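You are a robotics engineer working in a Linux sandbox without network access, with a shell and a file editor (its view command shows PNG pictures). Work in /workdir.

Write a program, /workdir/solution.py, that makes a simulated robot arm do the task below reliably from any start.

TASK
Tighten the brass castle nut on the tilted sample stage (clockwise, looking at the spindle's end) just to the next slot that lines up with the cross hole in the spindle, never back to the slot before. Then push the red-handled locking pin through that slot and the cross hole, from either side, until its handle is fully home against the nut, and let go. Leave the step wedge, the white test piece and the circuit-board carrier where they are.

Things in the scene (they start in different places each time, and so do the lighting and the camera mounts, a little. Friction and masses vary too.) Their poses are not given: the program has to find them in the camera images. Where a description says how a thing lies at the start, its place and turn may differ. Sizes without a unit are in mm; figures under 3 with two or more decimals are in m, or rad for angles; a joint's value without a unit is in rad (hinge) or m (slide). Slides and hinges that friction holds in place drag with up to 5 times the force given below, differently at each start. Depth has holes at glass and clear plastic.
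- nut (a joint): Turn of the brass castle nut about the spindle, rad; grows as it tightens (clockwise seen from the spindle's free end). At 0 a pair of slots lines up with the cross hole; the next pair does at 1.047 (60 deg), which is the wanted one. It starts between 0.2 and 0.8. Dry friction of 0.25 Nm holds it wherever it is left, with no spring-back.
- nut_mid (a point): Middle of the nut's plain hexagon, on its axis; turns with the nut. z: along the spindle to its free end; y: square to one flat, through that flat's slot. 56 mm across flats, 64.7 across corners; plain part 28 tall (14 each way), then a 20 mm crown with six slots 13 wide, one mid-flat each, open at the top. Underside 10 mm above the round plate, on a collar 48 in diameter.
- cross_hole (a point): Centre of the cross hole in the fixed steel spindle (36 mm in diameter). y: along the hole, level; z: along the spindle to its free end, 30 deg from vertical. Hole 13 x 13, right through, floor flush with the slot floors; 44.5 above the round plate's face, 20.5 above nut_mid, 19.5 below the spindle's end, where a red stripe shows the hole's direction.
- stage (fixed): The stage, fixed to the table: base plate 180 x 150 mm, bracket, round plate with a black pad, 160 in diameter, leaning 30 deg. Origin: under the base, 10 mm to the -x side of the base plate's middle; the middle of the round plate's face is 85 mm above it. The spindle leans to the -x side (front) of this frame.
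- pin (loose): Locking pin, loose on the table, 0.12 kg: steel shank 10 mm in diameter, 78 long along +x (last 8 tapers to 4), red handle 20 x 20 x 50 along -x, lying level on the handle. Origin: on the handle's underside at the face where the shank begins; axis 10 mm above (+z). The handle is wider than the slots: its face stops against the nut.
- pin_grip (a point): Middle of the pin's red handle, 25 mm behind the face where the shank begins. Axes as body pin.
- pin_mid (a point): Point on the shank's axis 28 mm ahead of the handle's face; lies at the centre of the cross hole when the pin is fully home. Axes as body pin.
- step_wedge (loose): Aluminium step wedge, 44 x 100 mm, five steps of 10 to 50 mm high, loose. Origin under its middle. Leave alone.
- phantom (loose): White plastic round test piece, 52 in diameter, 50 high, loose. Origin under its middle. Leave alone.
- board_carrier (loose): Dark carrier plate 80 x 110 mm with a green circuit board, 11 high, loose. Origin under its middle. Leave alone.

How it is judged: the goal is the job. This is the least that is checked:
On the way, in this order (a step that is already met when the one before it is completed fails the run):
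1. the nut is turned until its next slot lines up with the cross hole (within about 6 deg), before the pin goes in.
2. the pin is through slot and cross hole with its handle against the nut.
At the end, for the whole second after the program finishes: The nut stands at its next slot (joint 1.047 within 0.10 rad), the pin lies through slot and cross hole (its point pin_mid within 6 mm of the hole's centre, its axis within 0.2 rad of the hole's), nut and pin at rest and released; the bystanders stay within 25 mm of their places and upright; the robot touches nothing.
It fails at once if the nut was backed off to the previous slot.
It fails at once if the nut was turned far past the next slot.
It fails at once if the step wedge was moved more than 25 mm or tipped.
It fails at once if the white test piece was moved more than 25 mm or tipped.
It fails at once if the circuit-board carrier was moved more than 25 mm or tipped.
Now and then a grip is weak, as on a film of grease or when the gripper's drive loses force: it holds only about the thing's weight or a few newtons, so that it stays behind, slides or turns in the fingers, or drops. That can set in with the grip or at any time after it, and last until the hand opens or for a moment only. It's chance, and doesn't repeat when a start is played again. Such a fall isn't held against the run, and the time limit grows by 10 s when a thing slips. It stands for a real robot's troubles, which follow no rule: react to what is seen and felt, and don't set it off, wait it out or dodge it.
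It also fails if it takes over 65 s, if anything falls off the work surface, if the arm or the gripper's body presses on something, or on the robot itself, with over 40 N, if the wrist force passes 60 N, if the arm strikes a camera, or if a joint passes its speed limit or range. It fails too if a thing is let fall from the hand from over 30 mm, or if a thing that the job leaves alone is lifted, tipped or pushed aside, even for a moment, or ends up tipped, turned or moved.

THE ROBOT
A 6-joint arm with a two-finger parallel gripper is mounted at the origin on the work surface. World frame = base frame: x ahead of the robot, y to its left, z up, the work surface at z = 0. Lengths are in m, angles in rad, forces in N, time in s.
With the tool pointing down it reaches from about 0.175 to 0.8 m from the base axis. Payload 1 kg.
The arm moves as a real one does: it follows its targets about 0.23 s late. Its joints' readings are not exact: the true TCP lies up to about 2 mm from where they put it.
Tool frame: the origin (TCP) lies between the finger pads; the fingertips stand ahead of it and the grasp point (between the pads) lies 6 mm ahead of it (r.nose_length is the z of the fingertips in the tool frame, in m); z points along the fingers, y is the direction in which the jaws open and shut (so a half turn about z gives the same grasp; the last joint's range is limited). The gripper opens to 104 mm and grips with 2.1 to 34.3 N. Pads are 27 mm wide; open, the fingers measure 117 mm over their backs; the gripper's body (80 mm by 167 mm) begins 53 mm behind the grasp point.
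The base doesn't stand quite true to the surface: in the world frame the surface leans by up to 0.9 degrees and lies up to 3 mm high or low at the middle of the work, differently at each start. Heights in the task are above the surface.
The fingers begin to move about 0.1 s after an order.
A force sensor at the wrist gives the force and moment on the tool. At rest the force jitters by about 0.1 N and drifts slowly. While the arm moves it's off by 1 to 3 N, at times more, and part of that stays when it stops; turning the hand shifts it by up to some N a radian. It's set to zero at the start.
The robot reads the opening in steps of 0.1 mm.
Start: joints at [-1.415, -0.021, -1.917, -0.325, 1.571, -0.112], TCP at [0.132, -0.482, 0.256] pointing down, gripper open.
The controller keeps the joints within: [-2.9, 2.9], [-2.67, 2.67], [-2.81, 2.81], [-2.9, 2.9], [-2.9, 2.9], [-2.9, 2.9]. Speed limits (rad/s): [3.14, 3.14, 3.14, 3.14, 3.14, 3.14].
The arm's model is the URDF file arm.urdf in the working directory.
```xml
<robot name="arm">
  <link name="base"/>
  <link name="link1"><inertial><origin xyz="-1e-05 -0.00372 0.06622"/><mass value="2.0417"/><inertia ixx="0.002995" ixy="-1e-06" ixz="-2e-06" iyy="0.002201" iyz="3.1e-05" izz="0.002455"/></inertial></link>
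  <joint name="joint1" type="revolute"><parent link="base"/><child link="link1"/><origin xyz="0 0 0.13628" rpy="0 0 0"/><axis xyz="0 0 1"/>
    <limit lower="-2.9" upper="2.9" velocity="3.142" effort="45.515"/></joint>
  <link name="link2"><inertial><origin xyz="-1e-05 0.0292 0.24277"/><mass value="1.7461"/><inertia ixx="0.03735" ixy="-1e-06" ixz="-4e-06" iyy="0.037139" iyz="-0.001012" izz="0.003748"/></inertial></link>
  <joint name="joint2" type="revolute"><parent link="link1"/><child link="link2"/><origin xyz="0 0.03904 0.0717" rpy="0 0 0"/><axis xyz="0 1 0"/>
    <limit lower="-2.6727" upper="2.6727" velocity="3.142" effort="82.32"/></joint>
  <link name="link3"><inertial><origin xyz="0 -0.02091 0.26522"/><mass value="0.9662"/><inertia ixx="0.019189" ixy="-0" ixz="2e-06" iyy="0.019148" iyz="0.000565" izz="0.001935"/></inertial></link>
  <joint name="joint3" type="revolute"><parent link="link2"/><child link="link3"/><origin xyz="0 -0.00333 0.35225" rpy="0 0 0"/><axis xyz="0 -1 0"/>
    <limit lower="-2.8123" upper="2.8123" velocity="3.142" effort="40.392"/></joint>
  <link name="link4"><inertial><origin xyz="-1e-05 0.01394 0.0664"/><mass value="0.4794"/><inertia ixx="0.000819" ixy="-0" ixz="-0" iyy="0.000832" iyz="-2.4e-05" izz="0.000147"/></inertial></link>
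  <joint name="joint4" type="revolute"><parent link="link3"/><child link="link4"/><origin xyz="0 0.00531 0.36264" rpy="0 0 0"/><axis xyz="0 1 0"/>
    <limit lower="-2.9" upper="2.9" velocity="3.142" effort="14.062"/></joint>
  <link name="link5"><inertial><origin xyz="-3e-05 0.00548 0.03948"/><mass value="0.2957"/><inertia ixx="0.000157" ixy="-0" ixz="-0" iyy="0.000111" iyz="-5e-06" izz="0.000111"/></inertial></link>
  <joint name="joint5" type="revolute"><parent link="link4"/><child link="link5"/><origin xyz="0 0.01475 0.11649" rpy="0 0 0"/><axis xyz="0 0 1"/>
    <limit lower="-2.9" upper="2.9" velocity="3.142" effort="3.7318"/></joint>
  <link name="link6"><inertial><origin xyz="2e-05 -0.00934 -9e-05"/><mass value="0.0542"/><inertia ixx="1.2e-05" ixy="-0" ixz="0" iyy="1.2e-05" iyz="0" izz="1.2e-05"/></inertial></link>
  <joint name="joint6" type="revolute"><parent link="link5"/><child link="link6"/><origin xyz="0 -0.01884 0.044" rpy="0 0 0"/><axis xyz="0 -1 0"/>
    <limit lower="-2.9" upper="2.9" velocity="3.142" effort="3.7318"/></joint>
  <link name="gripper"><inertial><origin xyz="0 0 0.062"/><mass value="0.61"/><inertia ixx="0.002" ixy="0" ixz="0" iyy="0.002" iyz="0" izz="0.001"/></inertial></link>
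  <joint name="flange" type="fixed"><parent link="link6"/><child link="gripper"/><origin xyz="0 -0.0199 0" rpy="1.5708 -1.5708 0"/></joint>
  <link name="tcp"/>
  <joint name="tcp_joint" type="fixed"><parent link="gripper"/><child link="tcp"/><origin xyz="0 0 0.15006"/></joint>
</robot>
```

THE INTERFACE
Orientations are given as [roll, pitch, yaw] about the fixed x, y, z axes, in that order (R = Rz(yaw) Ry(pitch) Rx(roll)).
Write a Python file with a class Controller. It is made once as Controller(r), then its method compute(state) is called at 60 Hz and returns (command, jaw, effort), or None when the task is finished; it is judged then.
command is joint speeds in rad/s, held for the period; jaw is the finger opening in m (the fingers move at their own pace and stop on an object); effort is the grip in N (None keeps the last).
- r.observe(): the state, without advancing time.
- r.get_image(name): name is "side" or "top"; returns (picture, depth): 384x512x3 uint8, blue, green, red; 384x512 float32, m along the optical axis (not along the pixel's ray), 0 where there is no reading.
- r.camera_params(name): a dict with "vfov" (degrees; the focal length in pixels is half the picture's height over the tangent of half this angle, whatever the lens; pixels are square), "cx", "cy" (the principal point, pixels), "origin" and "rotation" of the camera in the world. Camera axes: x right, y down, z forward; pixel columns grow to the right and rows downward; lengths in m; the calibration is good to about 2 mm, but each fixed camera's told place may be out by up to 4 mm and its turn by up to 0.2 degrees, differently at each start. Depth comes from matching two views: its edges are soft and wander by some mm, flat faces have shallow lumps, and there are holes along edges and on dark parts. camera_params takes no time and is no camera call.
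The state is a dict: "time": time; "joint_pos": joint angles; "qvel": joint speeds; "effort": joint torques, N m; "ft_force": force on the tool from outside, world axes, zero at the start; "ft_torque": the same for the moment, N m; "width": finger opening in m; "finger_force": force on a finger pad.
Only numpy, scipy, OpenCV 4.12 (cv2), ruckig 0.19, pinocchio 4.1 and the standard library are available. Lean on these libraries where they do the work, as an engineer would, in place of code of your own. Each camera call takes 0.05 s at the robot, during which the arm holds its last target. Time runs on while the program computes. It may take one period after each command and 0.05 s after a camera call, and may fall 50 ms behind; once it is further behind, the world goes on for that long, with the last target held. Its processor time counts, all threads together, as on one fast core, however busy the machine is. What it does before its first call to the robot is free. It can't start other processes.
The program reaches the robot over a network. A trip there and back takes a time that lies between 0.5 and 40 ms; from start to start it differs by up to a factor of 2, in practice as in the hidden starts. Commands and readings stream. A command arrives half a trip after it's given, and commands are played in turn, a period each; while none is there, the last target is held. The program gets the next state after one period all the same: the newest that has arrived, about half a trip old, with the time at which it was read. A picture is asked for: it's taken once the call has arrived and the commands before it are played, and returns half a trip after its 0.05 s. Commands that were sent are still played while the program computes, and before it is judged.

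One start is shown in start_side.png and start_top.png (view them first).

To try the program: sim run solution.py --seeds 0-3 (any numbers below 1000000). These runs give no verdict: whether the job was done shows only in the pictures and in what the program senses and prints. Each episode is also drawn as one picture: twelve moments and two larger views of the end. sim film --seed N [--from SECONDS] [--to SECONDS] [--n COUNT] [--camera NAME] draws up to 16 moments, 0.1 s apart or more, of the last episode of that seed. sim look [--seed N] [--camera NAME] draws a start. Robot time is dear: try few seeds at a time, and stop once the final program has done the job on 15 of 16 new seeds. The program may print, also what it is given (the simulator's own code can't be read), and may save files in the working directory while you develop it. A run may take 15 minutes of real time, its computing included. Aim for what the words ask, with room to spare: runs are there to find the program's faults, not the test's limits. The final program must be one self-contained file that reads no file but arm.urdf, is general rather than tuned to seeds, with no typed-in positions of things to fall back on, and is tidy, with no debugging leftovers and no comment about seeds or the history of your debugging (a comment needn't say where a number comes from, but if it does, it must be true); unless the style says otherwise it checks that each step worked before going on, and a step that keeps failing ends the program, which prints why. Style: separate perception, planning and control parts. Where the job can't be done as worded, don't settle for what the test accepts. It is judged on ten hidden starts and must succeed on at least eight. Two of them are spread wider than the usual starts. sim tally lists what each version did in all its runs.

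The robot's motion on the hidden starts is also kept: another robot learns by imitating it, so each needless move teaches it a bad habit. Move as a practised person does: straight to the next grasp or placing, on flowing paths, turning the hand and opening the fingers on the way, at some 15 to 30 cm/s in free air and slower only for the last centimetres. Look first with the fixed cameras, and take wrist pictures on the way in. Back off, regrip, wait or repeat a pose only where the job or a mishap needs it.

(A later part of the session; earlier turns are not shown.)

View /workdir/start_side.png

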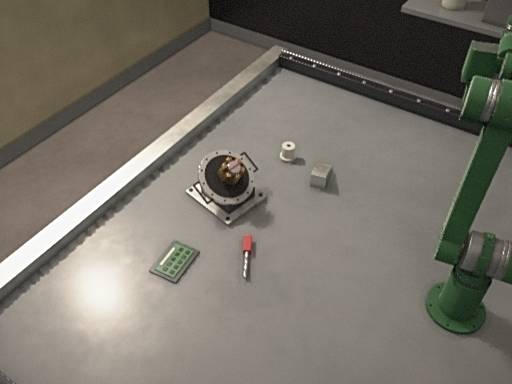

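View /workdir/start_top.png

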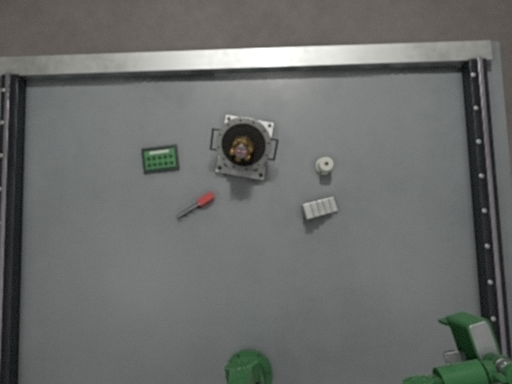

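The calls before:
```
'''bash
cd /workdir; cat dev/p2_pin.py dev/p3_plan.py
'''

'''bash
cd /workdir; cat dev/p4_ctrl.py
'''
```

```text
def depth_inside(camera, corners, pixels):
    """How far each pixel lies inside the outline of a convex body, in pixels."""
    flat = camera.project(corners)
    hull = flat[cv2.convexHull(flat.astype(np.float32), returnPoints=False).ravel()]
    edges = np.roll(hull, -1, axis=0) - hull
    inward = edges[:, ::-1] * [-1, 1] / np.linalg.norm(edges, axis=1)[:, None]
    return (inward @ pixels.T - (hull * inward).sum(axis=1)[:, None]).min(axis=0)


def handle_corners(pin, up):
    return pin.centre + HANDLE_CORNERS @ pin.frame(up).T


def nut_corners(stage):
    angles = np.linspace(0, 2 * np.pi, 12, endpoint=False)
    ring = NUT_RADIUS * np.c_[np.cos(angles), np.sin(angles)] @ stage.plate[:, :2].T
    return np.vstack([stage.on_spindle(height) + ring for height in (0.010, SPINDLE_HEIGHT)])


def stripe_corners(stage):
    flat = grid([-0.003, 0.003], [-SPINDLE_RADIUS, SPINDLE_RADIUS])
    return stage.on_spindle(SPINDLE_HEIGHT) + flat @ stage.plate[:, :2].T


class RedPatch:
    """The pixels round the handle in one view: the share of red in each, and which of them are
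    open to sight, not being covered by the hand's boxes, the nut or anything else."""

    def __init__(self, view, stage, point, hand=()):
        camera = self.camera = view.camera
        pixels = camera.project(point).round().astype(int) + grid(*[np.arange(-20, 21)] * 2)
        self.pixels = np.clip(pixels, 0, [511, 383])
        red = view.red[self.pixels[:, 1], self.pixels[:, 0]]
        beyond = meet_plane(camera.origin, camera.rays(self.pixels), point, camera.rotation[:, 2])
        self.open = ~view.hidden(beyond[None])[0]
        for corners in (nut_corners(stage), *hand):
            if np.linalg.norm(corners.mean(axis=0) - camera.origin) < np.linalg.norm(point - camera.origin):
                self.open &= depth_inside(camera, corners, self.pixels) < -0.5
        off_stripe = depth_inside(camera, stripe_corners(stage), self.pixels) < -1.5
        self.open &= off_stripe
        is_red = view.is_red[self.pixels[:, 1], self.pixels[:, 0]] & off_stripe
        self.area = is_red.sum()
        full = np.percentile(red[is_red], 70) if self.area >= 4 else np.inf
        self.share = np.clip(1.2 * red / full - 0.1, 0, 1) * off_stripe

    def errors(self, corners, leeway=0.0):
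        """Red outside the handle's outline, and want of red inside it, beyond some leeway in pixels."""
        inside = depth_inside(self.camera, corners, self.pixels)
        most, least = (0.5 + 0.5 * np.tanh(0.8 * (inside + margin)) for margin in (leeway, -leeway))
        return np.maximum(self.share - most, 0) + np.minimum(self.share - least, 0) * self.open

    def seen(self, corners):
        """The share of the handle's outline that shows red."""
        return np.mean(self.share[depth_inside(self.camera, corners, self.pixels) > 0.5] > 0.4)


def handle_slide(views, stage, pin, hand=(), leeway=0.0):
    """How far the handle is ahead of where `pin` has it; None if it is not on that line."""
    patches = [RedPatch(view, stage, pin.centre, hand) for view in views]
    corners, frame = handle_corners(pin, stage.up), pin.frame(stage.up)

    def misfit(shift):
        return np.sum(np.square([patch.errors(corners + frame @ shift, leeway) for patch in patches]))

    def cost(shift):
        return misfit(shift) + 200 * abs(shift[0])

    shift = min(grid(np.arange(-0.036, 0.016, 0.003), [0], [0]), key=cost)
    shift = min(shift + grid(np.arange(-0.003, 0.0031, 0.001), *[[-0.0015, 0, 0.0015]] * 2), key=cost)
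    area = sum(patch.area for patch in patches)
    if globals().get("VERBOSE"): print("slide", (shift * 1e3).round(1), [int(p.area) for p in patches], round(misfit(shift), 1))
    return shift[0] if misfit(shift) < 0.1 * area + 5 else None


def red_blob(view):
    """World point of the largest red patch over the work area, or None."""
    _, labels, stats, middles = cv2.connectedComponentsWithStats(view.is_red.astype(np.uint8))
    for label in 1 + np.argsort(-stats[1:, cv2.CC_STAT_AREA]):
        if stats[label, cv2.CC_STAT_AREA] < 40:
            break
        depths = view.depth[(labels == label) & (view.depth > 0)]
        if len(depths):
            point = view.camera.origin + view.camera.rays(middles[label]) * np.median(depths)
            if in_work_area(point[None])[0] and -0.03 < point[2] < 0.2:
                return point
    return None


def shank_score(view, pin):
    """How clearly the view has the same thin rod all along the place of the shank.
    A hidden place scores between a bare one and a rod."""
    across = unit(np.cross(pin.axis, pin.centre - view.camera.origin))
    along = np.linspace(HANDLE_LENGTH / 2 + 0.008, TIP_AHEAD - 0.008, 15)
    offsets = np.linspace(-0.009, 0.009, 9)
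    points = pin.centre + pin.axis * along[:, None, None] + across * offsets[:, None]
    if view.hidden(points).mean() > 0.3:
        return 0.2
    level = view.log_grey(points)
    thirds = level.reshape(3, -1, len(offsets)).mean(axis=1)
    ridges = thirds - np.linspace(thirds[:, 0], thirds[:, -1], len(offsets), axis=1)
    return max((ridges * np.roll(ridges, 1, axis=0)).mean(axis=1).min(), 0) ** 0.25


def align_with_shank(views, pin, up):
    """Refine the pin's heading from the direction of the edges along its shank."""
    frame = pin.frame(up)
    along, across = np.arange(0.032, 0.095, 0.002), np.linspace(-0.014, 0.014, 15)
    points = pin.centre + grid(along, across).reshape(len(along), -1, 2) @ frame[:, :2].T
    for view in views:
        rise_along, rise_across = np.gradient(view.log_grey(points))
        edges = (rise_across - 1j * rise_along) ** 2
        angle = np.angle(edges.sum()) / 2
        parallel = abs(edges.sum()) > 0.8 * np.abs(edges).sum()
        if parallel and abs(angle) < 0.15 and view.hidden(points).mean() < 0.1:
            return Pin(pin.centre, turn(frame[:, 2], angle) @ pin.axis)
    return pin


def tip_is_missing(top, pin):
    """Whether the black pad is seen bare where this pin's tip should lie over it."""
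    along = TIP_AHEAD - np.linspace(0.003, 0.011, 5)
    offsets = np.linspace(-0.012, 0.012, 17)
    points = pin.centre + pin.axis * along[:, None, None] + unit(np.cross(EZ, pin.axis)) * offsets[:, None]
    level = top.log_grey(points)
    ridge = (level[:, 6:-6] - np.maximum(level[:, :-12], level[:, 12:])).max(axis=1).mean()
    if globals().get("VERBOSE"): print("ridge", round(ridge, 2), top.hidden(points).mean().round(2))
    return ridge < 0.22 and top.hidden(points).mean() < 0.3


def find_pin(views, stage, least_seen=0.5):
    """The pose of the pin, or None if no camera sees the given share of its handle."""
    rough = next((point for point in map(red_blob, views) if point is not None), None)
    if rough is None:
        return None
    on_table = stage.height(rough) < 0.035
    rough = rough - stage.up * HANDLE_WIDTH / 2
    patches = [RedPatch(view, stage, rough) for view in views]
    patches = [patch for patch in patches if patch.area >= 15]
    if not patches:
        return None
    height, height_give, slope_give = ((HANDLE_WIDTH / 2, 0.001, 0.01) if on_table
                                       else (stage.height(rough), 0.01, 0.3))

    def pose(x):
        return Pin(x[:3], stage.table @ turn(EZ, x[3]) @ turn(EY, x[4]) @ EX)

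    def residuals(x):
        pin = pose(x)
        expected = [(stage.height(pin.centre) - height) / height_give, x[4] / slope_give]
        corners = handle_corners(pin, stage.up)
        return np.concatenate([patch.errors(corners) for patch in patches] + [expected])

    start = min((np.r_[rough, yaw, 0] for yaw in np.arange(0, np.pi, 0.3)),
                key=lambda x: np.sum(residuals(x) ** 2))
    fit = least_squares(residuals, start, method="lm", xtol=1e-4, ftol=1e-4, max_nfev=120).x
    pin = pose(fit)
    if max(patch.seen(handle_corners(pin, stage.up)) for patch in patches) < least_seen:
        return None
    side = side_entered(stage, pin)
    if side:
        return pin_in_line(stage, side, abs((pin.centre - stage.centre) @ stage.plate[:, 1]))
    axes = [turn(stage.up, angle) @ pin.axis for angle in np.radians([-4, -2, 0, 2, 4])]
    ahead, behind = (max(sum(shank_score(view, Pin(pin.centre, way * axis)) for view in views)
                         for axis in axes) for way in (1, -1))
    if globals().get("VERBOSE"): print("pin", (pin.centre*1e3).round(), pin.axis.round(2), np.round([ahead, behind], 2), [round(float(patch.seen(handle_corners(pin, stage.up))),2) for patch in patches])
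    if abs(ahead - behind) < 0.08:
        return None
    return align_with_shank(views, Pin(pin.centre, pin.axis * np.sign(ahead - behind)), stage.up)


def stage_points(stage):
    """Points over the stage's surface."""
    def discs(radius, heights, step):
        return np.array([[r * np.cos(a), r * np.sin(a), h] for h in heights
                         for r in np.arange(radius, 0, -2 * step)
                         for a in np.arange(0, 2 * np.pi, step / r)])

    def rim(low, high, step):
        flat = grid(*[np.linspace(a, b, int((b - a) / step) + 2) for a, b in zip(low[:2], high[:2])])
        flat = flat[(np.isclose(flat, low[:2]) | np.isclose(flat, high[:2])).any(axis=1)]
        return np.vstack([np.c_[flat, np.full(len(flat), z)] for z in (low[2], high[2])])

    tilted = np.vstack([discs(PLATE_RADIUS, (-0.012, 0.003), 0.008), rim(*CARRY_HANDLES, 0.008),
                        discs(NUT_RADIUS, np.linspace(0.010, NUT_TOP, 6), 0.007),
                        discs(SPINDLE_RADIUS, [SPINDLE_HEIGHT], 0.007)])
    level = rim(*BASE_PLATE, 0.008) - EZ * PLATE_HEIGHT
    return stage.centre + np.vstack([tilted @ stage.plate.T, level @ stage.base.T])


def bystander_points(top, stage, pin):
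    """Points on whatever else stands on the table, from the top camera's depth."""
    plane = table_plane(top)
    points, pixels = top.cloud()
    heights, valid = np.zeros((2,) + top.depth.shape, np.float32)
    heights[pixels], valid[pixels] = points[:, 2] - points[:, :2] @ plane[:2] - plane[2], 1
    smooth = cv2.blur(heights, (3, 3)) / np.maximum(cv2.blur(valid, (3, 3)), 0.1)
    solid = cv2.morphologyEx((smooth > 0.008).astype(np.uint8), cv2.MORPH_OPEN, np.ones((5, 5)))
    local = (points - stage.centre) @ stage.base
    on_stage = ((local > BASE_PLATE[0] - 0.016) & (local < BASE_PLATE[1] + 0.016))[:, :2].all(axis=1)
    on_stage |= (np.abs(local[:, :2]) < CARRY_HANDLES[1, :2] + 0.028).all(axis=1)
    on_pin = (pin.distance(points) < 0.030) & (smooth[pixels] < 0.028)
    other = in_work_area(points) & ~on_stage & ~on_pin & (smooth[pixels] < 0.07)
    solid[pixels[0][~other], pixels[1][~other]] = 0
    # Slivers are the fringes of stage and pin. The rest is grown, as low rims barely show in depth.
    solid = cv2.dilate(cv2.morphologyEx(solid, cv2.MORPH_OPEN, np.ones((5, 5))), np.ones((5, 5)))
    keep = (solid[pixels] > 0) & other & (pixels[0] % 2 == 0) & (pixels[1] % 2 == 0)
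    points = points[keep]
    points[:, 2] += np.maximum(smooth[pixels][keep], 0.006) - stage.height(points)
    return points


# -------------------------------------------------------------------- planning
# A hand pose is [x, y, z, tilt x, tilt y, yaw]: the grasp point, the rotation vector that
# tilts the hand away from pointing down, and its turn about itself, which does not wrap.

GRASP_AHEAD = 0.006
FINGERS_DOWN = np.diag([1.0, -1.0, -1.0])
CRUISE = 0.28
TRAVEL_HEIGHT = 0.185
JOINT_RANGE = np.array([2.9, 2.67, 2.81, 2.9, 2.9, 2.9])
LAG_PERIODS, LAG_SMOOTHING = 4, 0.16  # The arm's lag as a delay and two first-order filters.

# The hand as boxes (low and high corner) round the grasp point: body, side bracket and flange,
# and one finger from tip to root, measured outwards from its pad.
FINGER_REACH, PAD_HALF_WIDTH = 0.011, 0.0135
HAND_BOXES = np.array([[[-0.028, -0.0835, -0.150], [0.028, 0.0835, -0.071]],
                       [[0.020, -0.018, -0.105], [0.062, 0.018, -0.053]],
                       [[-0.030, -0.030, -0.225], [0.030, 0.030, -0.150]]])
FINGER_BOXES = np.array([[[-PAD_HALF_WIDTH, 0.0, -0.015], [PAD_HALF_WIDTH, 0.007, FINGER_REACH]],
                         [[-0.015, 0.0, -0.053], [0.015, 0.014, -0.015]],
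                         [[-0.020, -0.020, -0.075], [0.020, 0.025, -0.053]]])
WRIST_RADIUS = 0.038

NUT_GRIP_HEIGHT = 0.027
NUT_OPENING = 0.088
PIN_OPENING = 0.040
NARROWING_SHARE = 0.45
TIP_CLEARANCE = 0.006
STAND_OFF = TIP_AHEAD + NUT_FLATS / 2 + 0.013  # Handle's distance from the spindle before the push.


def hand_rotation(pose):
    return pinocchio.exp3(np.r_[pose[3:5], 0.0]) @ turn(EZ, pose[5]) @ FINGERS_DOWN


def bearing(point):
    return np.arctan2(point[1], point[0])


def hand_pose(point, back, forward):
    """Pose with the wrist towards `back` and the hand's x axis towards `forward`."""
    swing = np.cross(EZ, back)
    tilt = swing * np.arctan2(np.linalg.norm(swing), back[2]) / max(np.linalg.norm(swing), 1e-9)
    level = pinocchio.exp3(tilt).T @ forward
    return np.r_[point, tilt[:2], bearing(point) + wrap(bearing(level) - bearing(point))]


def hand_boxes(opening):
    finger = FINGER_BOXES + EY * opening / 2
    return np.vstack([HAND_BOXES, finger, np.sort(finger * [1, -1, 1], axis=1)])


def hand_corners(pose, opening):
    """World corners of each of the hand's boxes."""
    return [pose[:3] + grid(*box.T) @ hand_rotation(pose).T for box in hand_boxes(opening)]


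def moved(pose, shift=(0, 0, 0), yaw=0.0):
    return pose + np.r_[shift, 0, 0, yaw]


class Kinematics:
    def __init__(self):
        self.model = pinocchio.buildModelFromUrdf("arm.urdf")
        self.data = self.model.createData()
        self.frame = self.model.getFrameId("tcp")

    def pose(self, joints):
        pinocchio.framesForwardKinematics(self.model, self.data, joints)
        tcp = self.data.oMf[self.frame]
        forward, _, ahead = tcp.rotation.T
        return hand_pose(tcp.translation + ahead * GRASP_AHEAD, -ahead, forward)

    def joints(self, pose, seed, steps=3):
        """Joint angles for a pose near the one that the seed gives."""
        rotation = hand_rotation(pose)
        point = pose[:3] - rotation[:, 2] * GRASP_AHEAD
        joints = seed
        for _ in range(steps):
            jacobian = pinocchio.computeFrameJacobian(self.model, self.data, joints, self.frame,
                                                      pinocchio.LOCAL_WORLD_ALIGNED)
            tcp = pinocchio.updateFramePlacement(self.model, self.data, self.frame)
            error = np.r_[point - tcp.translation, pinocchio.log3(rotation @ tcp.rotation.T)]
            joints = joints + np.linalg.solve(jacobian.T @ jacobian + 1e-5 * np.eye(6), jacobian.T @ error)
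        return joints

    def reach(self, pose):
        """Elbow-up joint angles for a pose, or None if it is out of reach or range."""
        seed = np.array([bearing(pose), 0.3, -1.6, -0.33, np.pi / 2, bearing(pose) - pose[5]])
        joints = self.joints(pose, seed, steps=8)
        reached = np.linalg.norm(self.pose(joints) - pose) < 1e-3
        return joints if reached and (np.abs(joints) < JOINT_RANGE - 0.1).all() else None

    def wrist_points(self, joints):
        """Centres of spheres that cover the wrist links and the forearm's end."""
        pinocchio.forwardKinematics(self.model, self.data, joints)
        elbow, fourth, fifth, sixth = (self.data.oMi[i] for i in (3, 4, 5, 6))
        return np.vstack([np.linspace(sixth.act(np.array([0, 0.019, 0])), fourth.act(EY * 0.015), 5),
                          fourth.act(EY * -0.040),
                          np.linspace(fourth.act(EY * -0.030), elbow.translation, 8)[:4]])


@dataclass
class Leg:
    """A straight move. It starts while the leg before still has up to `cut_before` to go,
    and gets no further than `cut_after` until that one has ended."""
    goal: np.ndarray
    speed: float = CRUISE
    cut_before: float = 0.0
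    cut_after: float = 0.0
    turn_speed: float = 1.7


def progress(length, angle, leg):
    """Jerk-limited share of a leg done at each period."""
    limits = np.minimum(np.array([leg.speed, 1.0, 8.0]) / max(length, 1e-6),
                        np.array([leg.turn_speed, 6.0, 40.0]) / max(angle, 1e-4))
    request, trajectory = ruckig.InputParameter(1), ruckig.Trajectory(1)
    request.current_position, request.target_position = [0.0], [1.0]
    request.max_velocity, request.max_acceleration, request.max_jerk = ([limit] for limit in limits)
    ruckig.Ruckig(1).calculate(request, trajectory)
    times = np.arange(DT, trajectory.duration + DT, DT).clip(max=trajectory.duration)
    return np.array([trajectory.at_time(time)[0][0] for time in times])


def lay_path(start, legs):
    """Poses for each period. The legs overlap in time, which rounds the corners."""
    path, to_go = np.array([start]), np.zeros(0)
    for leg in legs:
        change = leg.goal - path[-1]
        length, angle = np.linalg.norm(change[:3]), np.linalg.norm(change[3:])
        share = progress(length, angle, leg)
        sweep = max(length, angle * TIP_AHEAD)
        overlap = min(np.sum(to_go < leg.cut_before), np.sum(share * sweep < leg.cut_after))
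        path = np.vstack([path, np.tile(path[-1], (len(share) - overlap, 1))])
        path[-len(share):] += share[:, None] * change
        to_go = (1 - share) * sweep
    return path[1:]


@dataclass
class Grip:
    """Where the hand holds the pin: ahead of and above the handle's middle, how far the wrist
    leans back from the tip, and whether the hand's x axis points to the tip (1) or away (-1)."""
    ahead: float
    above: float
    lean: float
    way: int

    def hand_frame(self):
        """The hand's x axis and the direction of its wrist, in the pin's frame."""
        forward, _, back = turn(EY, -self.lean).T
        return forward * self.way, back

    def pose(self, pin, up):
        frame, (forward, back) = pin.frame(up), self.hand_frame()
        return hand_pose(pin.centre + frame @ [self.ahead, 0, self.above], frame @ back, frame @ forward)

    def pin(self, pose):
        """Where the held pin is when the hand has this pose."""
        forward, _, ahead = hand_rotation(pose).T
        axis = forward * self.way * np.cos(self.lean) + ahead * np.sin(self.lean)
        top = forward * self.way * np.sin(self.lean) - ahead * np.cos(self.lean)
        return Pin(pose[:3] - axis * self.ahead - top * self.above, axis)

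    def as_taken(self, pose, pin, up):
        """The grip that a hand at this measured pose really gets on the pin."""
        frame = pin.frame(up)
        ahead, _, above = (pose[:3] - pin.centre) @ frame
        fingers = hand_rotation(pose)[:, 2] @ frame
        return replace(self, ahead=ahead, above=above, lean=np.arctan2(fingers[0], -fingers[2]))


def table_grip(ahead, lean, way):
    """A grip with the pads round the given place on the pin and the fingertips just off the table."""
    drop = FINGER_REACH * np.cos(lean) + PAD_HALF_WIDTH * abs(np.sin(lean))
    return Grip(ahead - 0.008 * np.sin(lean), drop + TIP_CLEARANCE - HANDLE_WIDTH / 2, lean, way)


def nut_grip(stage, angle, way):
    """Pose with the jaws on the pair of flats that faces most nearly up and down the slope,
    so that they feel where the spindle is across the hole. `way` picks one of the two half turns."""
    spindle = stage.plate[:, 2]
    forward = turn(spindle, SLOT_PITCH / 2 - angle) @ stage.plate[:, 1] * way
    return hand_pose(stage.on_spindle(NUT_GRIP_HEIGHT), spindle, forward)


def nut_slack(width):
    """How far the nut is turned out of square in the jaws when they are this far apart."""
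    angles = np.linspace(0, SLOT_PITCH / 2, 31)
    pad_edge_on_flat = (NUT_FLATS + 2 * PAD_HALF_WIDTH * np.sin(angles)) / np.cos(angles)
    corner_on_pad = 2 * NUT_RADIUS * np.cos(SLOT_PITCH / 2 - angles)
    return np.interp(width - 0.0001, np.minimum(pad_edge_on_flat, corner_on_pad), angles)


def move_time(start, goal):
    """Rough cost of a move, in seconds."""
    travel, turning = np.linalg.norm((goal - start)[:3]) / CRUISE, np.linalg.norm((goal - start)[3:]) / 1.7
    return max(travel, turning) + 0.3 * min(travel, turning)


def box_distance(points, boxes):
    """Least distance from the points to the boxes; negative inside."""
    outside = np.maximum(boxes[:, None, 0] - points, points - boxes[:, None, 1])
    deepest = np.maximum(np.maximum(outside[..., 0], outside[..., 1]), outside[..., 2]).min(initial=1.0)
    if deepest < 0:
        return deepest
    np.maximum(outside, 0, out=outside)
    return np.sqrt(np.einsum("bpk,bpk->bp", outside, outside).min(initial=1.0))


class Planner:
    """Chooses grips and routes that keep clear of the stage and the bystanders."""

    def __init__(self, kinematics, stage, bystanders):
        self.kinematics, self.stage = kinematics, stage
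        self.obstacles = np.vstack([stage_points(stage), bystanders])

    def hand_room(self, pose, opening):
        offsets = self.obstacles - pose[:3]
        near = (offsets[:, 2] > -0.09) & (np.einsum("pk,pk->p", offsets, offsets) < 0.2 ** 2)
        return box_distance(offsets[near] @ hand_rotation(pose), hand_boxes(opening))

    def pin_room(self, pin):
        near = self.obstacles[np.abs(self.obstacles[:, 2] - pin.centre[2]) < 0.08]
        half, radius = HANDLE_WIDTH / 2, SHANK_WIDTH / 2
        boxes = np.array([[[-HANDLE_LENGTH / 2, -half, -half], [HANDLE_LENGTH / 2, half, half]],
                          [[0, -radius, -radius], [TIP_AHEAD, radius, radius]]])
        return box_distance((near - pin.centre) @ pin.frame(self.stage.up), boxes)

    def grip_room(self, pose, needed):
        """Room round hand and wrist at a grip on the pin and on the way down to it.
        Stops looking once it is less than needed."""
        room = 1.0
        for lift in (0.0, 0.025, 0.05, 0.08):
            room = min(room, self.hand_room(moved(pose, EZ * lift), PIN_OPENING))
            if room < needed:
                return room
        joints = self.kinematics.reach(pose)
        if joints is None:
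            return -1.0
        wrist = self.kinematics.wrist_points(joints)
        nearest = np.linalg.norm(self.obstacles - wrist[:, None], axis=2).min()
        return min(room, min(nearest, self.stage.height(wrist).min()) - WRIST_RADIUS)

    def nut_way(self, start, angle):
        """The nearer of the two grips on the nut that keeps the joints in range for the whole turn."""
        for way in sorted((1, -1), key=lambda way: move_time(start, nut_grip(self.stage, angle, way))):
            first, last = (nut_grip(self.stage, a, way) for a in (angle, SLOT_PITCH + 0.1))
            in_range = all(self.kinematics.reach(pose) is not None for pose in (first, last))
            if in_range and abs(last[5] - first[5]) < np.pi:
                return way
        raise JobFailed("the nut is out of reach")

    def insertion_grip(self, start, pin, needed=0.006):
        """The quickest grip on the handle that serves to insert the pin, and the side to
        insert it from; None if there is no room for one."""
        options = []
        for lean, way, side in itertools.product(np.radians([0, 12, -12, 24]), (1, -1), (1, -1)):
            grip = table_grip(0.0, lean, way)
            pick, ready = (grip.pose(place, self.stage.up)
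                           for place in (pin, pin_in_line(self.stage, side, STAND_OFF)))
            cost = move_time(start, pick) + move_time(pick, ready) + 10 * abs(lean)
            options.append((cost, grip, side, pick, ready))
        rooms = {}
        for _, grip, side, pick, ready in sorted(options, key=lambda option: option[0]):
            key = grip.lean, grip.way
            if key not in rooms:
                rooms[key] = self.grip_room(pick, needed)
            home = grip.pose(pin_in_line(self.stage, side, HOME_DISTANCE), self.stage.up)
            if (rooms[key] >= needed and self.kinematics.reach(ready) is not None
                    and self.hand_room(home, PIN_OPENING) > 0.003):
                return grip, side
        return None

    def clearing_move(self, start, pin):
        """For a pin that lies too close to something: a grip anywhere along it, and a shift
        over the table to a place where its handle can be gripped. None if there is none."""
        up = self.stage.up
        grips = [table_grip(ahead, lean, way) for ahead, lean, way in itertools.product(
            (0.0, -0.015, 0.045, 0.065, 0.085), np.radians([0, 20, -20, 35, -35]), (1, -1))]
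        grips.sort(key=lambda grip: 4 * abs(grip.lean) + 15 * abs(grip.ahead)
                   + 0.5 * move_time(start, grip.pose(pin, up)))
        away = unit(np.cross(up, np.cross(pin.centre - self.stage.centre, up)))
        shifts = [turn(up, angle) @ away * length for length in (0.035, 0.055, 0.08, 0.11)
                  for angle in np.radians([0, 30, -30, 60, -60, 90, -90])]
        room_now = min(self.pin_room(pin) - 0.001, 0.008)

        def serves(shift):
            places = [Pin(pin.centre + shift * share, pin.axis) for share in np.linspace(1, 0.15, 6)]
            return (all(self.pin_room(place) > room_now for place in places)
                    and self.grip_room(table_grip(0.0, 0.0, -1 if pin.axis @ pin.centre < 0 else 1)
                                       .pose(places[0], up), 0.012) >= 0.012)

        shifts = list(itertools.islice(filter(serves, shifts), 4))
        for needed in (0.008, 0.002):
            for grip in grips:
                pose = grip.pose(pin, up)
                if self.grip_room(pose, needed) < needed:
                    continue
                for shift in shifts:
                    if all(self.hand_room(moved(pose, shift * share), PIN_OPENING) >= needed
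                           for share in (0.25, 0.5, 0.75, 1.0)):
                        return grip, shift
        return None

    def is_free_along(self, direction, pose, grip):
        """Whether hand and pin can go straight between a pose at the table and travel height."""
        hand = min(self.hand_room(pose, HANDLE_WIDTH) - 0.001, 0.006)
        pin = min(self.pin_room(grip.pin(pose)) - 0.001, 0.006)
        places = (moved(pose, direction * rise / direction[2]) for rise in np.arange(0.012, 0.16, 0.012))
        return all(self.pin_room(grip.pin(place)) > pin and self.hand_room(place, HANDLE_WIDTH) > hand
                   for place in places)

    def way_up(self, pose, grip):
        """Where to lift the pin: straight up, or slanting out from under the stage's overhang."""
        away = unit((grip.pin(pose).centre - self.stage.centre) * [1, 1, 0])
        ways = (unit(EZ + slant * away) for slant in (0.0, 0.3, 0.6, 1.0))
        return next((way for way in ways if self.is_free_along(way, pose, grip)), EZ)

    def way_down(self, pose, grip):
        """Where to come from when laying the pin down: from over its tip if there is room,
        so that a drooping shank is dragged level instead of being driven into the table."""
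        slant = unit(EZ + 0.55 * grip.pin(pose).axis)
        return slant if self.is_free_along(slant, pose, grip) else self.way_up(pose, grip)

    def route(self, start, goal, opening, grip=None, leave=EZ, arrive=EZ, first_opening=0.0):
        """Path out along `leave`, across and in against `arrive`, with the corners cut as
        widely as hand and held pin have room for. The fingers may start out wider."""
        def raised(pose, direction, height):
            return moved(pose, direction * max(height - self.stage.height(pose[:3]), 0) / direction[2])

        def is_clear(poses):
            early = np.linspace(0, 1, len(poses)) < NARROWING_SHARE + 0.1
            openings = np.maximum(opening, early * first_opening)
            return all(self.hand_room(pose, width) > hand and (grip is None or self.pin_room(grip.pin(pose)) > pin)
                       for pose, width in zip(poses, openings))

        # The room asked for on the way is a little less than what the two ends have.
        hand = min(0.015, self.hand_room(start, max(opening, first_opening)), self.hand_room(goal, opening)) - 0.003
        pin = grip and min(0.015, self.pin_room(grip.pin(start)), self.pin_room(grip.pin(goal))) - 0.003
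        near = np.linalg.norm((goal - start)[:2]) < 0.1 and np.linalg.norm((goal - start)[3:]) < 0.6
        heights = ([0.06] if near else []) + [TRAVEL_HEIGHT, TRAVEL_HEIGHT + 0.02]
        for height, cut in itertools.product(heights, (0.09, 0.05, 0.025, 0.01)):
            over_start, over_goal = raised(start, leave, height), raised(goal, arrive, height)
            out, down = (np.linalg.norm((a - b)[:3]) for a, b in ((over_start, start), (over_goal, goal)))
            path = lay_path(start, [Leg(over_start),
                                    Leg(over_goal, CRUISE, min(cut, 0.7 * out), cut),
                                    Leg(goal, 0.22, cut, min(cut, 0.6 * down))])
            lagged = start + lfilter([LAG_SMOOTHING ** 2], np.poly([1 - LAG_SMOOTHING] * 2), path - start, axis=0)
            if globals().get("VERBOSE") and cut<.02 and height>.2 and not is_clear(lagged[::4]): print("NOT CLEAR",start.round(2),goal.round(2))
            if is_clear(lagged[::4]):
                break
        return path
```

```text
# --------------------------------------------------------------------- control

START_JOINTS = np.array([-1.415, -0.021, -1.917, -0.325, 1.571, -0.112])
JOINT_SPEED = 2.5
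FULL_GRIP = 34.0
FIRM_GRIP = 24.0
COLLISION_FORCE = 20.0
NUT_TOLERANCE = 0.085
SLIDE_TOLERANCE = 0.006
HOME_TOLERANCE = 0.004
ENTERING = SHANK_LENGTH - 0.016  # With more than this to go, the tip is not yet in the spindle.


class Arm:
    """Drives the hand to `target`. Its moves are generators that yield once a period."""

    def __init__(self, kinematics, state):
        self.kinematics = kinematics
        # The servos start out aiming at the nominal pose; the readings differ by the gears' play.
        nominal = np.abs(state["joint_pos"] - START_JOINTS).max() < 0.015
        self.joints = START_JOINTS if nominal else np.array(state["joint_pos"])
        self.target = kinematics.pose(self.joints)
        self.sent = deque([self.target] * LAG_PERIODS, LAG_PERIODS)
        self.lagging = self.expected = self.target
        self.jaw, self.effort = state["width"], FULL_GRIP
        self.forces, self.widths, self.poses = deque(maxlen=8), deque(maxlen=4), deque(maxlen=10)
        self.force_zero, self.weak_time = np.zeros(3), 0.0
        self.sense(state)

    def sense(self, state):
        self.pose = self.kinematics.pose(np.array(state["joint_pos"]))
        self.width, self.squeeze = state["width"], state["finger_force"]
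        self.weak_time = self.weak_time + DT if self.squeeze < FIRM_GRIP else 0.0
        self.forces.append(state["ft_force"])
        self.widths.append(self.width)
        self.poses.append(self.pose)
        self.force = np.mean(list(self.forces)[-2:], axis=0) - self.force_zero

    def command(self):
        """This period's order. Also advances `expected`, the pose that a free hand would have by now."""
        wanted = self.kinematics.joints(self.target, self.joints)
        speeds = (np.clip(wanted, 0.03 - JOINT_RANGE, JOINT_RANGE - 0.03) - self.joints) / DT
        speeds /= max(1.0, np.abs(speeds).max() / JOINT_SPEED)
        self.joints = self.joints + speeds * DT
        self.lagging = self.lagging + LAG_SMOOTHING * (self.sent[0] - self.lagging)
        self.expected = self.expected + LAG_SMOOTHING * (self.lagging - self.expected)
        self.sent.append(self.target)
        return speeds, self.jaw, self.effort

    @property
    def speed(self):
        return np.linalg.norm((self.poses[-1] - self.poses[0])[:3]) / (DT * max(len(self.poses) - 1, 1))

    def tare(self):
        self.force_zero = np.mean(self.forces, axis=0)
        self.force = np.zeros(3)

    def give(self, mobility=0.0003, dead_band=1.5):
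        """The shift in one period with which the hand yields to the force on it."""
        size = np.linalg.norm(self.force)
        return self.force * (max(size - dead_band, 0) / max(size, 1e-6) * mobility * DT)

    def follow(self, path, watch=None, within=0.004):
        """Play a path until the hand is near its end. `watch` is given the share played;
        if it returns True the hand stops short, and the result is False."""
        for step in range(len(path) + 45):
            self.target = path[min(step, len(path) - 1)]
            yield
            if np.linalg.norm(self.force) > COLLISION_FORCE:
                yield from self.recoil()
                raise Mishap("the hand bumped into something")
            if watch and watch(step / len(path)):
                yield from self.brake(path[min(step, len(path) - 1):])
                return False
            if step >= len(path) - 1 and np.linalg.norm((self.pose - self.target)[:3]) < within:
                break
        return True

    def move(self, goal, speed=CRUISE, **options):
        return (yield from self.follow(lay_path(self.target, [Leg(goal, speed)]), **options))

    def brake(self, path):
        """Come to rest along the rest of a path."""
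        for step in np.cumsum(np.linspace(1, 0, 15)):
            self.target = np.array([np.interp(step, np.arange(len(path)), column) for column in path.T])
            yield

    def recoil(self):
        """Take the target back to where the hand was just before a contact, and a little more."""
        start, goal = self.target, moved(self.poses[0], unit(self.force) * 0.005)
        for share in np.r_[np.linspace(0.2, 1, 5), np.ones(20)]:
            self.target = start + (goal - start) * share
            yield

    def ease_off(self):
        """Bring the target back to where the hand is, so that it no longer presses."""
        start, goal = self.target, np.r_[self.pose[:3], self.target[3:]]
        for share in np.r_[np.linspace(0.25, 1, 4), np.ones(4)]:
            self.target = start + (goal - start) * share
            yield

    def rest(self):
        """Wait for hand and fingers to stop."""
        for _ in range(40):
            yield
            if self.speed < 0.02 and np.ptp(self.widths) < 0.001:
                return

    def touch_down(self):
        """Lower the fingertips until they feel the table, and lift them just off it."""
        yield from self.rest()
        self.tare()
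        for _ in range(60):
            self.target = moved(self.target, -EZ * 0.012 * DT)
            yield
            if self.force[2] > 2.5:
                break
        self.target = np.r_[self.pose[:3] + EZ * 0.002, self.target[3:]]
        for _ in range(20):
            yield

    def close(self):
        """Close the fingers, gently at first, letting the hand centre itself on the thing."""
        self.tare()
        self.jaw, self.effort = 0.0, 15.0
        for _ in range(120):
            yield
            self.target = moved(self.target, self.give())
            stopped = np.ptp(self.widths) < 0.0003 and (self.squeeze > 1 or self.width < 0.003)
            if stopped and np.linalg.norm(self.force) < 12:
                break
        self.effort = FULL_GRIP
        for _ in range(18):
            yield
            self.target = moved(self.target, self.give())
            if self.squeeze > FIRM_GRIP:
                break

    def open(self, opening):
        """Open the fingers and wait until they are free of the thing."""
        free = min(self.width + 0.004, opening - 0.002)
        self.jaw, self.effort = opening, FULL_GRIP
        for _ in range(60):
            yield
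            if self.width > free:
                return
        raise JobFailed("the fingers do not open")


class Job:
    """The steps of the job; each checks its result and raises Mishap if it did not work."""

    def __init__(self, robot, arm):
        self.robot, self.arm = robot, arm
        self.cameras = self.stage = self.planner = self.nut_angle = None
        self.pin = None  # Where the pin lies, while that is known.
        self.held = None  # The grip on the pin, while it is in the hand.
        self.rest_pose = None  # The hand's pose at the last pick from the table.
        self.centring = []  # Grasp points and jaw directions felt on the nut.
        self.shift = np.zeros(3)  # How far touch has corrected the cameras so far.

    def run(self):
        yield from self.keep_trying("finding the parts", self.survey, 3)
        yield from self.keep_trying("turning the nut", self.tighten_nut, 5)
        yield from self.keep_trying("fitting the pin", self.lock_nut, 6)
        print(f"Done: the nut was turned to {self.nut_angle:.3f} rad and the pin is home.")

    def keep_trying(self, name, step, tries):
        for _ in range(tries):
            try:
                return (yield from step())
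            except Mishap as mishap:
                reason = mishap
                print(f"{name}: {reason}")
        raise JobFailed(f"{name} failed {tries} times, last because {reason}")

    def view(self, name):
        return View(self.cameras[name], *self.robot.get_image(name))

    def look(self):
        return [self.view(name) for name in self.cameras]

    def survey(self):
        yield
        self.cameras = {name: Camera(self.robot.camera_params(name)) for name in ("top", "side")}
        views = self.look()
        self.stage = find_stage(views)
        self.nut_angle, self.pin = find_nut_angle(views, self.stage), find_pin(views, self.stage)
        if self.nut_angle is None or self.pin is None:
            raise Mishap("the nut or the pin is not to be seen")
        bystanders = bystander_points(views[0], self.stage, self.pin)
        self.planner = Planner(self.arm.kinematics, self.stage, bystanders)

    def way_out(self):
        """The direction in which the hand leaves its place: along the spindle if it is at the nut."""
        at_nut = np.linalg.norm(self.arm.target[:3] - self.stage.on_spindle(NUT_GRIP_HEIGHT)) < 0.04
        return self.stage.plate[:, 2] if at_nut else EZ

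    # The nut

    def tighten_nut(self):
        arm, spindle = self.arm, self.stage.plate[:, 2]
        way = self.planner.nut_way(arm.target, self.nut_angle)
        pose = nut_grip(self.stage, self.nut_angle, way)
        arm.jaw = NUT_OPENING
        if np.linalg.norm((arm.target - pose)[:3]) < 0.012:
            yield from arm.move(pose, within=0.002)
        else:
            path = self.planner.route(arm.target, pose, NUT_OPENING, leave=self.way_out(), arrive=spindle)
            yield from arm.follow(path, within=0.006)
        yield from arm.close()
        try:
            if not NUT_FLATS - 0.002 < arm.width < NUT_FLATS + 0.006:
                raise Mishap("the fingers did not close on the nut's flats")
            yield from self.turn_nut(nut_grip(self.stage, SLOT_PITCH, way)[5])
        except Mishap:
            yield from arm.open(NUT_OPENING)
            raise
        yield from arm.open(NUT_OPENING)
        self.correct_frame()

    def turn_nut(self, lined_up):
        """Turn the gripped nut to the slot. The hand's own turn gives the nut's, less the slack
        that shows in the opening when the nut pries the fingers apart."""
        arm = self.arm
        start = arm.target
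        yaws = lay_path(start, [Leg(moved(start, yaw=lined_up - start[5]), turn_speed=0.8)])[:, 5]
        sense, lead = np.sign(start[5] - lined_up), 0.0
        for step in range(len(yaws) + 120):
            slack = nut_slack(arm.width)
            nut_yaw = arm.pose[5] + sense * slack
            self.nut_angle = SLOT_PITCH - (nut_yaw - lined_up)
            if slack > 0.17 and step > 20:
                yield from self.stop_turning(nut_yaw)
                raise Mishap("the nut pried the fingers apart")
            if slack < 0.02:
                self.centring.append((arm.pose[:3], hand_rotation(arm.pose)[:, 1]))
            if step >= len(yaws) and abs(nut_yaw - lined_up) < 0.008:
                return
            # Lead by as much as the nut trails the hand's targets under the load.
            lead += 0.1 * (np.clip(nut_yaw - arm.expected[5], -0.25, 0.25) - lead)
            arm.target = moved(arm.target, arm.give())
            arm.target[5] = yaws[min(step, len(yaws) - 1)] - lead
            yield
        if abs(nut_yaw - lined_up) > 0.025:
            raise Mishap("the nut did not get to the slot")

    def stop_turning(self, yaw):
        """Ease the hand back to the nut's angle."""
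        arm = self.arm
        start = arm.target
        arm.jaw = NUT_OPENING
        for share in np.linspace(0, 1, 18):
            arm.target = moved(start, yaw=(yaw - start[5]) * share)
            yield

    def correct_frame(self):
        """Shift all that the cameras saw by what the jaws felt of the nut's true place."""
        if not self.centring:
            return
        points, jaws = map(np.array, zip(*self.centring))
        self.centring = []
        misses = np.einsum("nk,nk->n", points - self.stage.centre, jaws)
        weight = 1 / (0.0005 * np.sqrt(len(misses)))
        trust = 1 / np.array([0.0027, 0.0027, 0.0018])
        shift = np.linalg.lstsq(np.vstack([jaws * weight, np.diag(trust)]),
                                np.r_[misses * weight, -self.shift * trust], rcond=None)[0]
        self.shift = self.shift + shift
        self.stage.centre = self.stage.centre + shift
        self.planner.obstacles = self.planner.obstacles + shift
        for camera in self.cameras.values():
            camera.origin = camera.origin + shift
        if self.pin:
            self.pin = Pin(self.pin.centre + shift, self.pin.axis)

    # The pin

    def lock_nut(self):
        """Fit the pin, starting from whatever an earlier try has left."""
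        if self.held:
            yield from self.put_pin_back()
        if abs(self.nut_angle - SLOT_PITCH) > NUT_TOLERANCE:
            yield from self.tighten_nut()
        if self.pin is None:
            yield from self.seek_pin()
        side = side_entered(self.stage, self.pin)
        if side:
            way = 1 if hand_rotation(self.arm.target)[:, 0] @ self.pin.axis > 0 else -1
            grip = yield from self.take_pin(table_grip(0.0, 0.0, way), self.pin)
        else:
            grip, side = yield from self.choose_grip()
            grip = yield from self.take_pin(grip, self.pin)
            yield from self.carry_pin(grip, side)
        yield from self.insert_pin(grip, side)
        yield from self.release_pin(side)

    def seek_pin(self):
        """Find the pin again, swinging the arm out of the cameras' way if need be."""
        arm = self.arm
        for swing, least_seen in ((0.0, 0.8), (0.4, 0.7), (0.4, 0.5), (-1.2, 0.5)):
            if swing:
                goal = arm.target.copy()
                goal[:3] = turn(EZ, -swing) @ goal[:3]
                goal[:2] *= min(1.0, 0.5 / np.linalg.norm(goal[:2]))
                goal[2:] = TRAVEL_HEIGHT + 0.02, 0.0, 0.0, goal[5] - swing
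                path = self.planner.route(arm.target, goal, arm.jaw, leave=self.way_out())
                yield from arm.follow(path, within=0.02)
            yield from arm.rest()
            self.pin = find_pin(self.look(), self.stage, least_seen)
            if self.pin:
                return
        raise JobFailed("the pin is not to be seen")

    def choose_grip(self):
        """A grip and a side for inserting; first draws a hemmed-in pin into the open."""
        arm, planner = self.arm, self.planner
        choice = planner.insertion_grip(arm.target, self.pin)
        if choice:
            return choice
        clearing = planner.clearing_move(arm.target, self.pin)
        if clearing is None:
            choice = planner.insertion_grip(arm.target, self.pin, needed=-0.003)
        else:
            grip, shift = clearing
            grip = yield from self.take_pin(grip, self.pin)
            yield from arm.move(moved(arm.target, shift + EZ * 0.002), 0.15)
            self.pin = laid_flat(self.stage, grip.pin(arm.pose))
            hand = hand_corners(arm.pose, arm.width)
            slide = handle_slide(self.look(), self.stage, self.pin, hand, leeway=0.7)
            self.held = None
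            yield from arm.open(PIN_OPENING)
            if slide is None or abs(slide) > SLIDE_TOLERANCE:
                yield from self.seek_pin()
            choice = planner.insertion_grip(arm.target, self.pin, needed=0.002)
        if choice is None:
            raise Mishap("there is no room to grip the pin's handle")
        return choice

    def take_pin(self, grip, pin):
        """Go to the pin and close on it. Returns the grip as it turned out."""
        arm, up = self.arm, self.stage.up

        def narrow_fingers(share):
            if share > NARROWING_SHARE:
                arm.jaw = PIN_OPENING

        self.pin, pose = None, grip.pose(pin, up)
        if self.stage.height(pin.centre) < HANDLE_WIDTH:
            self.rest_pose = pose
        path = self.planner.route(arm.target, pose, PIN_OPENING, leave=self.way_out(), first_opening=arm.jaw)
        yield from arm.follow(path, narrow_fingers, within=0.003)
        on_shank = grip.ahead > HANDLE_LENGTH / 2
        if on_shank:
            yield from arm.touch_down()
        for _ in range(3):
            yield from arm.close()
            taken = grip.as_taken(arm.pose, pin, up)
            fits = abs(arm.width - (SHANK_WIDTH if on_shank else HANDLE_WIDTH)) < 0.0025
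            if fits and arm.squeeze > FIRM_GRIP:
                self.held = taken
                return taken
            yield from arm.open(PIN_OPENING)
            if not fits:
                raise Mishap("the fingers missed the pin")
        raise Mishap("the grip on the pin stays weak")

    def pin_lost(self):
        return abs(self.arm.width - HANDLE_WIDTH) > 0.003

    def pin_slipping(self):
        return self.pin_lost() or self.arm.weak_time > 0.25

    def carry_pin(self, grip, side):
        """Bring the pin in front of the slot, and see that pin and nut are still as they should be."""
        arm = self.arm
        ready = grip.pose(pin_in_line(self.stage, side, STAND_OFF), self.stage.up)
        leave = self.planner.way_up(arm.target, grip)
        path = self.planner.route(arm.target, ready, HANDLE_WIDTH, grip, leave=leave)
        if not (yield from arm.follow(path, lambda _: self.pin_slipping())):
            raise Mishap("the pin is slipping from the fingers")
        top = self.view("top")
        yield
        if tip_is_missing(top, grip.pin(arm.pose)):
            raise Mishap("the pin has moved in the fingers")
        angle = find_nut_angle([top], self.stage)
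        if globals().get("VERBOSE"): print("nut seen", angle and np.degrees(wrap(angle, SLOT_PITCH)).round(1))
        if angle is not None and abs(wrap(angle, SLOT_PITCH)) > NUT_TOLERANCE:
            self.nut_angle = SLOT_PITCH + wrap(angle, SLOT_PITCH)
            raise Mishap("the nut is not at the slot")

    def put_pin_back(self):
        """Lay the pin down where it lay, if it is still in the fingers."""
        arm, grip = self.arm, self.held

        def slacken_at_table(_):
            if self.stage.height(arm.pose[:3]) < 0.035:
                arm.effort = 6.0
            return is_empty()

        def is_empty(_=None):
            return arm.width < 0.004

        yield from arm.rest()
        pose = self.rest_pose
        away = arm.target - pose
        if not is_empty() and (np.linalg.norm(away[:2]) > 0.015 or abs(away[5]) > 0.1):
            down = self.planner.way_down(pose, grip)
            over = moved(pose, down * 0.11 / down[2])
            path = self.planner.route(arm.target, over, HANDLE_WIDTH, grip, arrive=down)
            yield from arm.follow(path, is_empty, within=0.03)
        if not is_empty():
            try:
                yield from arm.move(pose, 0.09, watch=slacken_at_table, within=0.008)
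                yield from arm.ease_off()
            except Mishap:
                pass  # The pin has met the table early; it can be let go there.
        self.held = None
        yield from arm.open(PIN_OPENING)

    def insert_pin(self, grip, side):
        """Push the pin right through. If it will not go, draw it back and aim again."""
        arm, up = self.arm, self.stage.up
        ready, through = (pin_in_line(self.stage, side, distance) for distance in (STAND_OFF, HOME_DISTANCE))
        nearly_through = pin_in_line(self.stage, side, HOME_DISTANCE + 0.006)
        inward = through.axis
        arm.tare()
        for tries_left in (2, 1, 0):
            home = grip.pose(through, up)
            stalled = yield from self.push_pin(home, inward)
            left = (home - arm.pose)[:3] @ inward
            if globals().get("VERBOSE"): print("pushed", stalled, ((arm.pose-home)[:3] @ self.stage.plate * 1e3).round(1), arm.force.round(1))
            yield from arm.ease_off()
            if stalled and -0.005 < left < 0.008:
                return
            if left < 0.030 and not tip_is_missing(self.view("top"), nearly_through):
                return
            yield from arm.move(moved(arm.target, inward * (left + HOME_DISTANCE - STAND_OFF)), 0.1, within=0.002)
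            if self.pin_slipping() or tip_is_missing(self.view("top"), grip.pin(arm.pose)):
                raise Mishap("the pin has moved in the fingers")
            if tries_left and stalled and left > ENTERING:
                # A tip that stops at the nut's flat droops; one that gets to the spindle is too high.
                grip = replace(grip, lean=grip.lean + (0.075 if left > SHANK_LENGTH - 0.007 else -0.05))
                yield from arm.move(grip.pose(ready, up), within=0.0015)
        raise Mishap("the pin does not go in")

    def push_pin(self, home, inward):
        """Push along the hole, yielding sideways. Returns True when the hand has stalled, and
        False when it drags on against a load, passes home or is losing the pin."""
        arm = self.arm
        # Speed by the way left to go: slow where the tip enters and where the handle lands.
        marks = [0.0, 0.012, ENTERING - 0.010, ENTERING - 0.002, SHANK_LENGTH + 0.002, SHANK_LENGTH + 0.008]
        speeds = [0.02, 0.08, 0.08, 0.035, 0.035, 0.06]
        speed, dragged, stalled = 0.0, 0.0, 0
        for _ in range(360):
            left, push = (home - arm.pose)[:3] @ inward, -arm.force @ inward
            at_home = left < 0.008
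            limit = 10.0 if at_home else 15.0
            wanted = np.interp((home - arm.target)[:3] @ inward, marks, speeds)
            wanted *= np.clip(1 - max(push - 1.5, 0) / limit, -1, 1)
            speed += np.clip(wanted - speed, -0.02, 0.008)
            sideways = arm.give(0.0006, 1.0)
            arm.target = moved(arm.target, inward * (speed * DT - sideways @ inward) + sideways)
            stalled = stalled + 1 if push > limit / 2 and arm.speed < 0.005 else 0
            if left > 0.010 and push > 1.5 + np.linalg.norm(arm.force + inward * push):
                dragged += arm.speed * DT
            if stalled > (3 if at_home else 12 if left > ENTERING else 30):
                return True
            if dragged > 0.012 or left < -0.013 or self.pin_lost() or (left > ENTERING and arm.weak_time > 0.1):
                return False
            yield
        return True

    def release_pin(self, side):
        """Let go, draw back out of the cameras' way and see that the handle is against the nut."""
        arm = self.arm
        self.held = None
        yield from arm.open(PIN_OPENING)
        yield from arm.move(moved(arm.target, self.stage.plate[:, 1] * side * 0.11 + EZ * 0.06), within=0.01)
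        top, home = self.view("top"), pin_in_line(self.stage, side, HOME_DISTANCE)
        slide = handle_slide([top], self.stage, home, hand_corners(arm.pose, arm.width))
        if slide is None and tip_is_missing(top, home):
            raise Mishap("the pin is not in the hole")
        if slide is not None and slide < -HOME_TOLERANCE:
            self.pin = pin_in_line(self.stage, side, HOME_DISTANCE - slide)
            raise Mishap("the pin is not fully home")


class Controller:
    def __init__(self, r):
        self.arm = Arm(Kinematics(), r.observe())
        self.job = Job(r, self.arm)
        self.steps = self.job.run()

    def compute(self, state):
        self.arm.sense(state)
        try:
            next(self.steps)
        except StopIteration:
            return None
        except JobFailed as reason:
            print(f"Stopped: {reason}")
            return None
        return self.arm.command()
```

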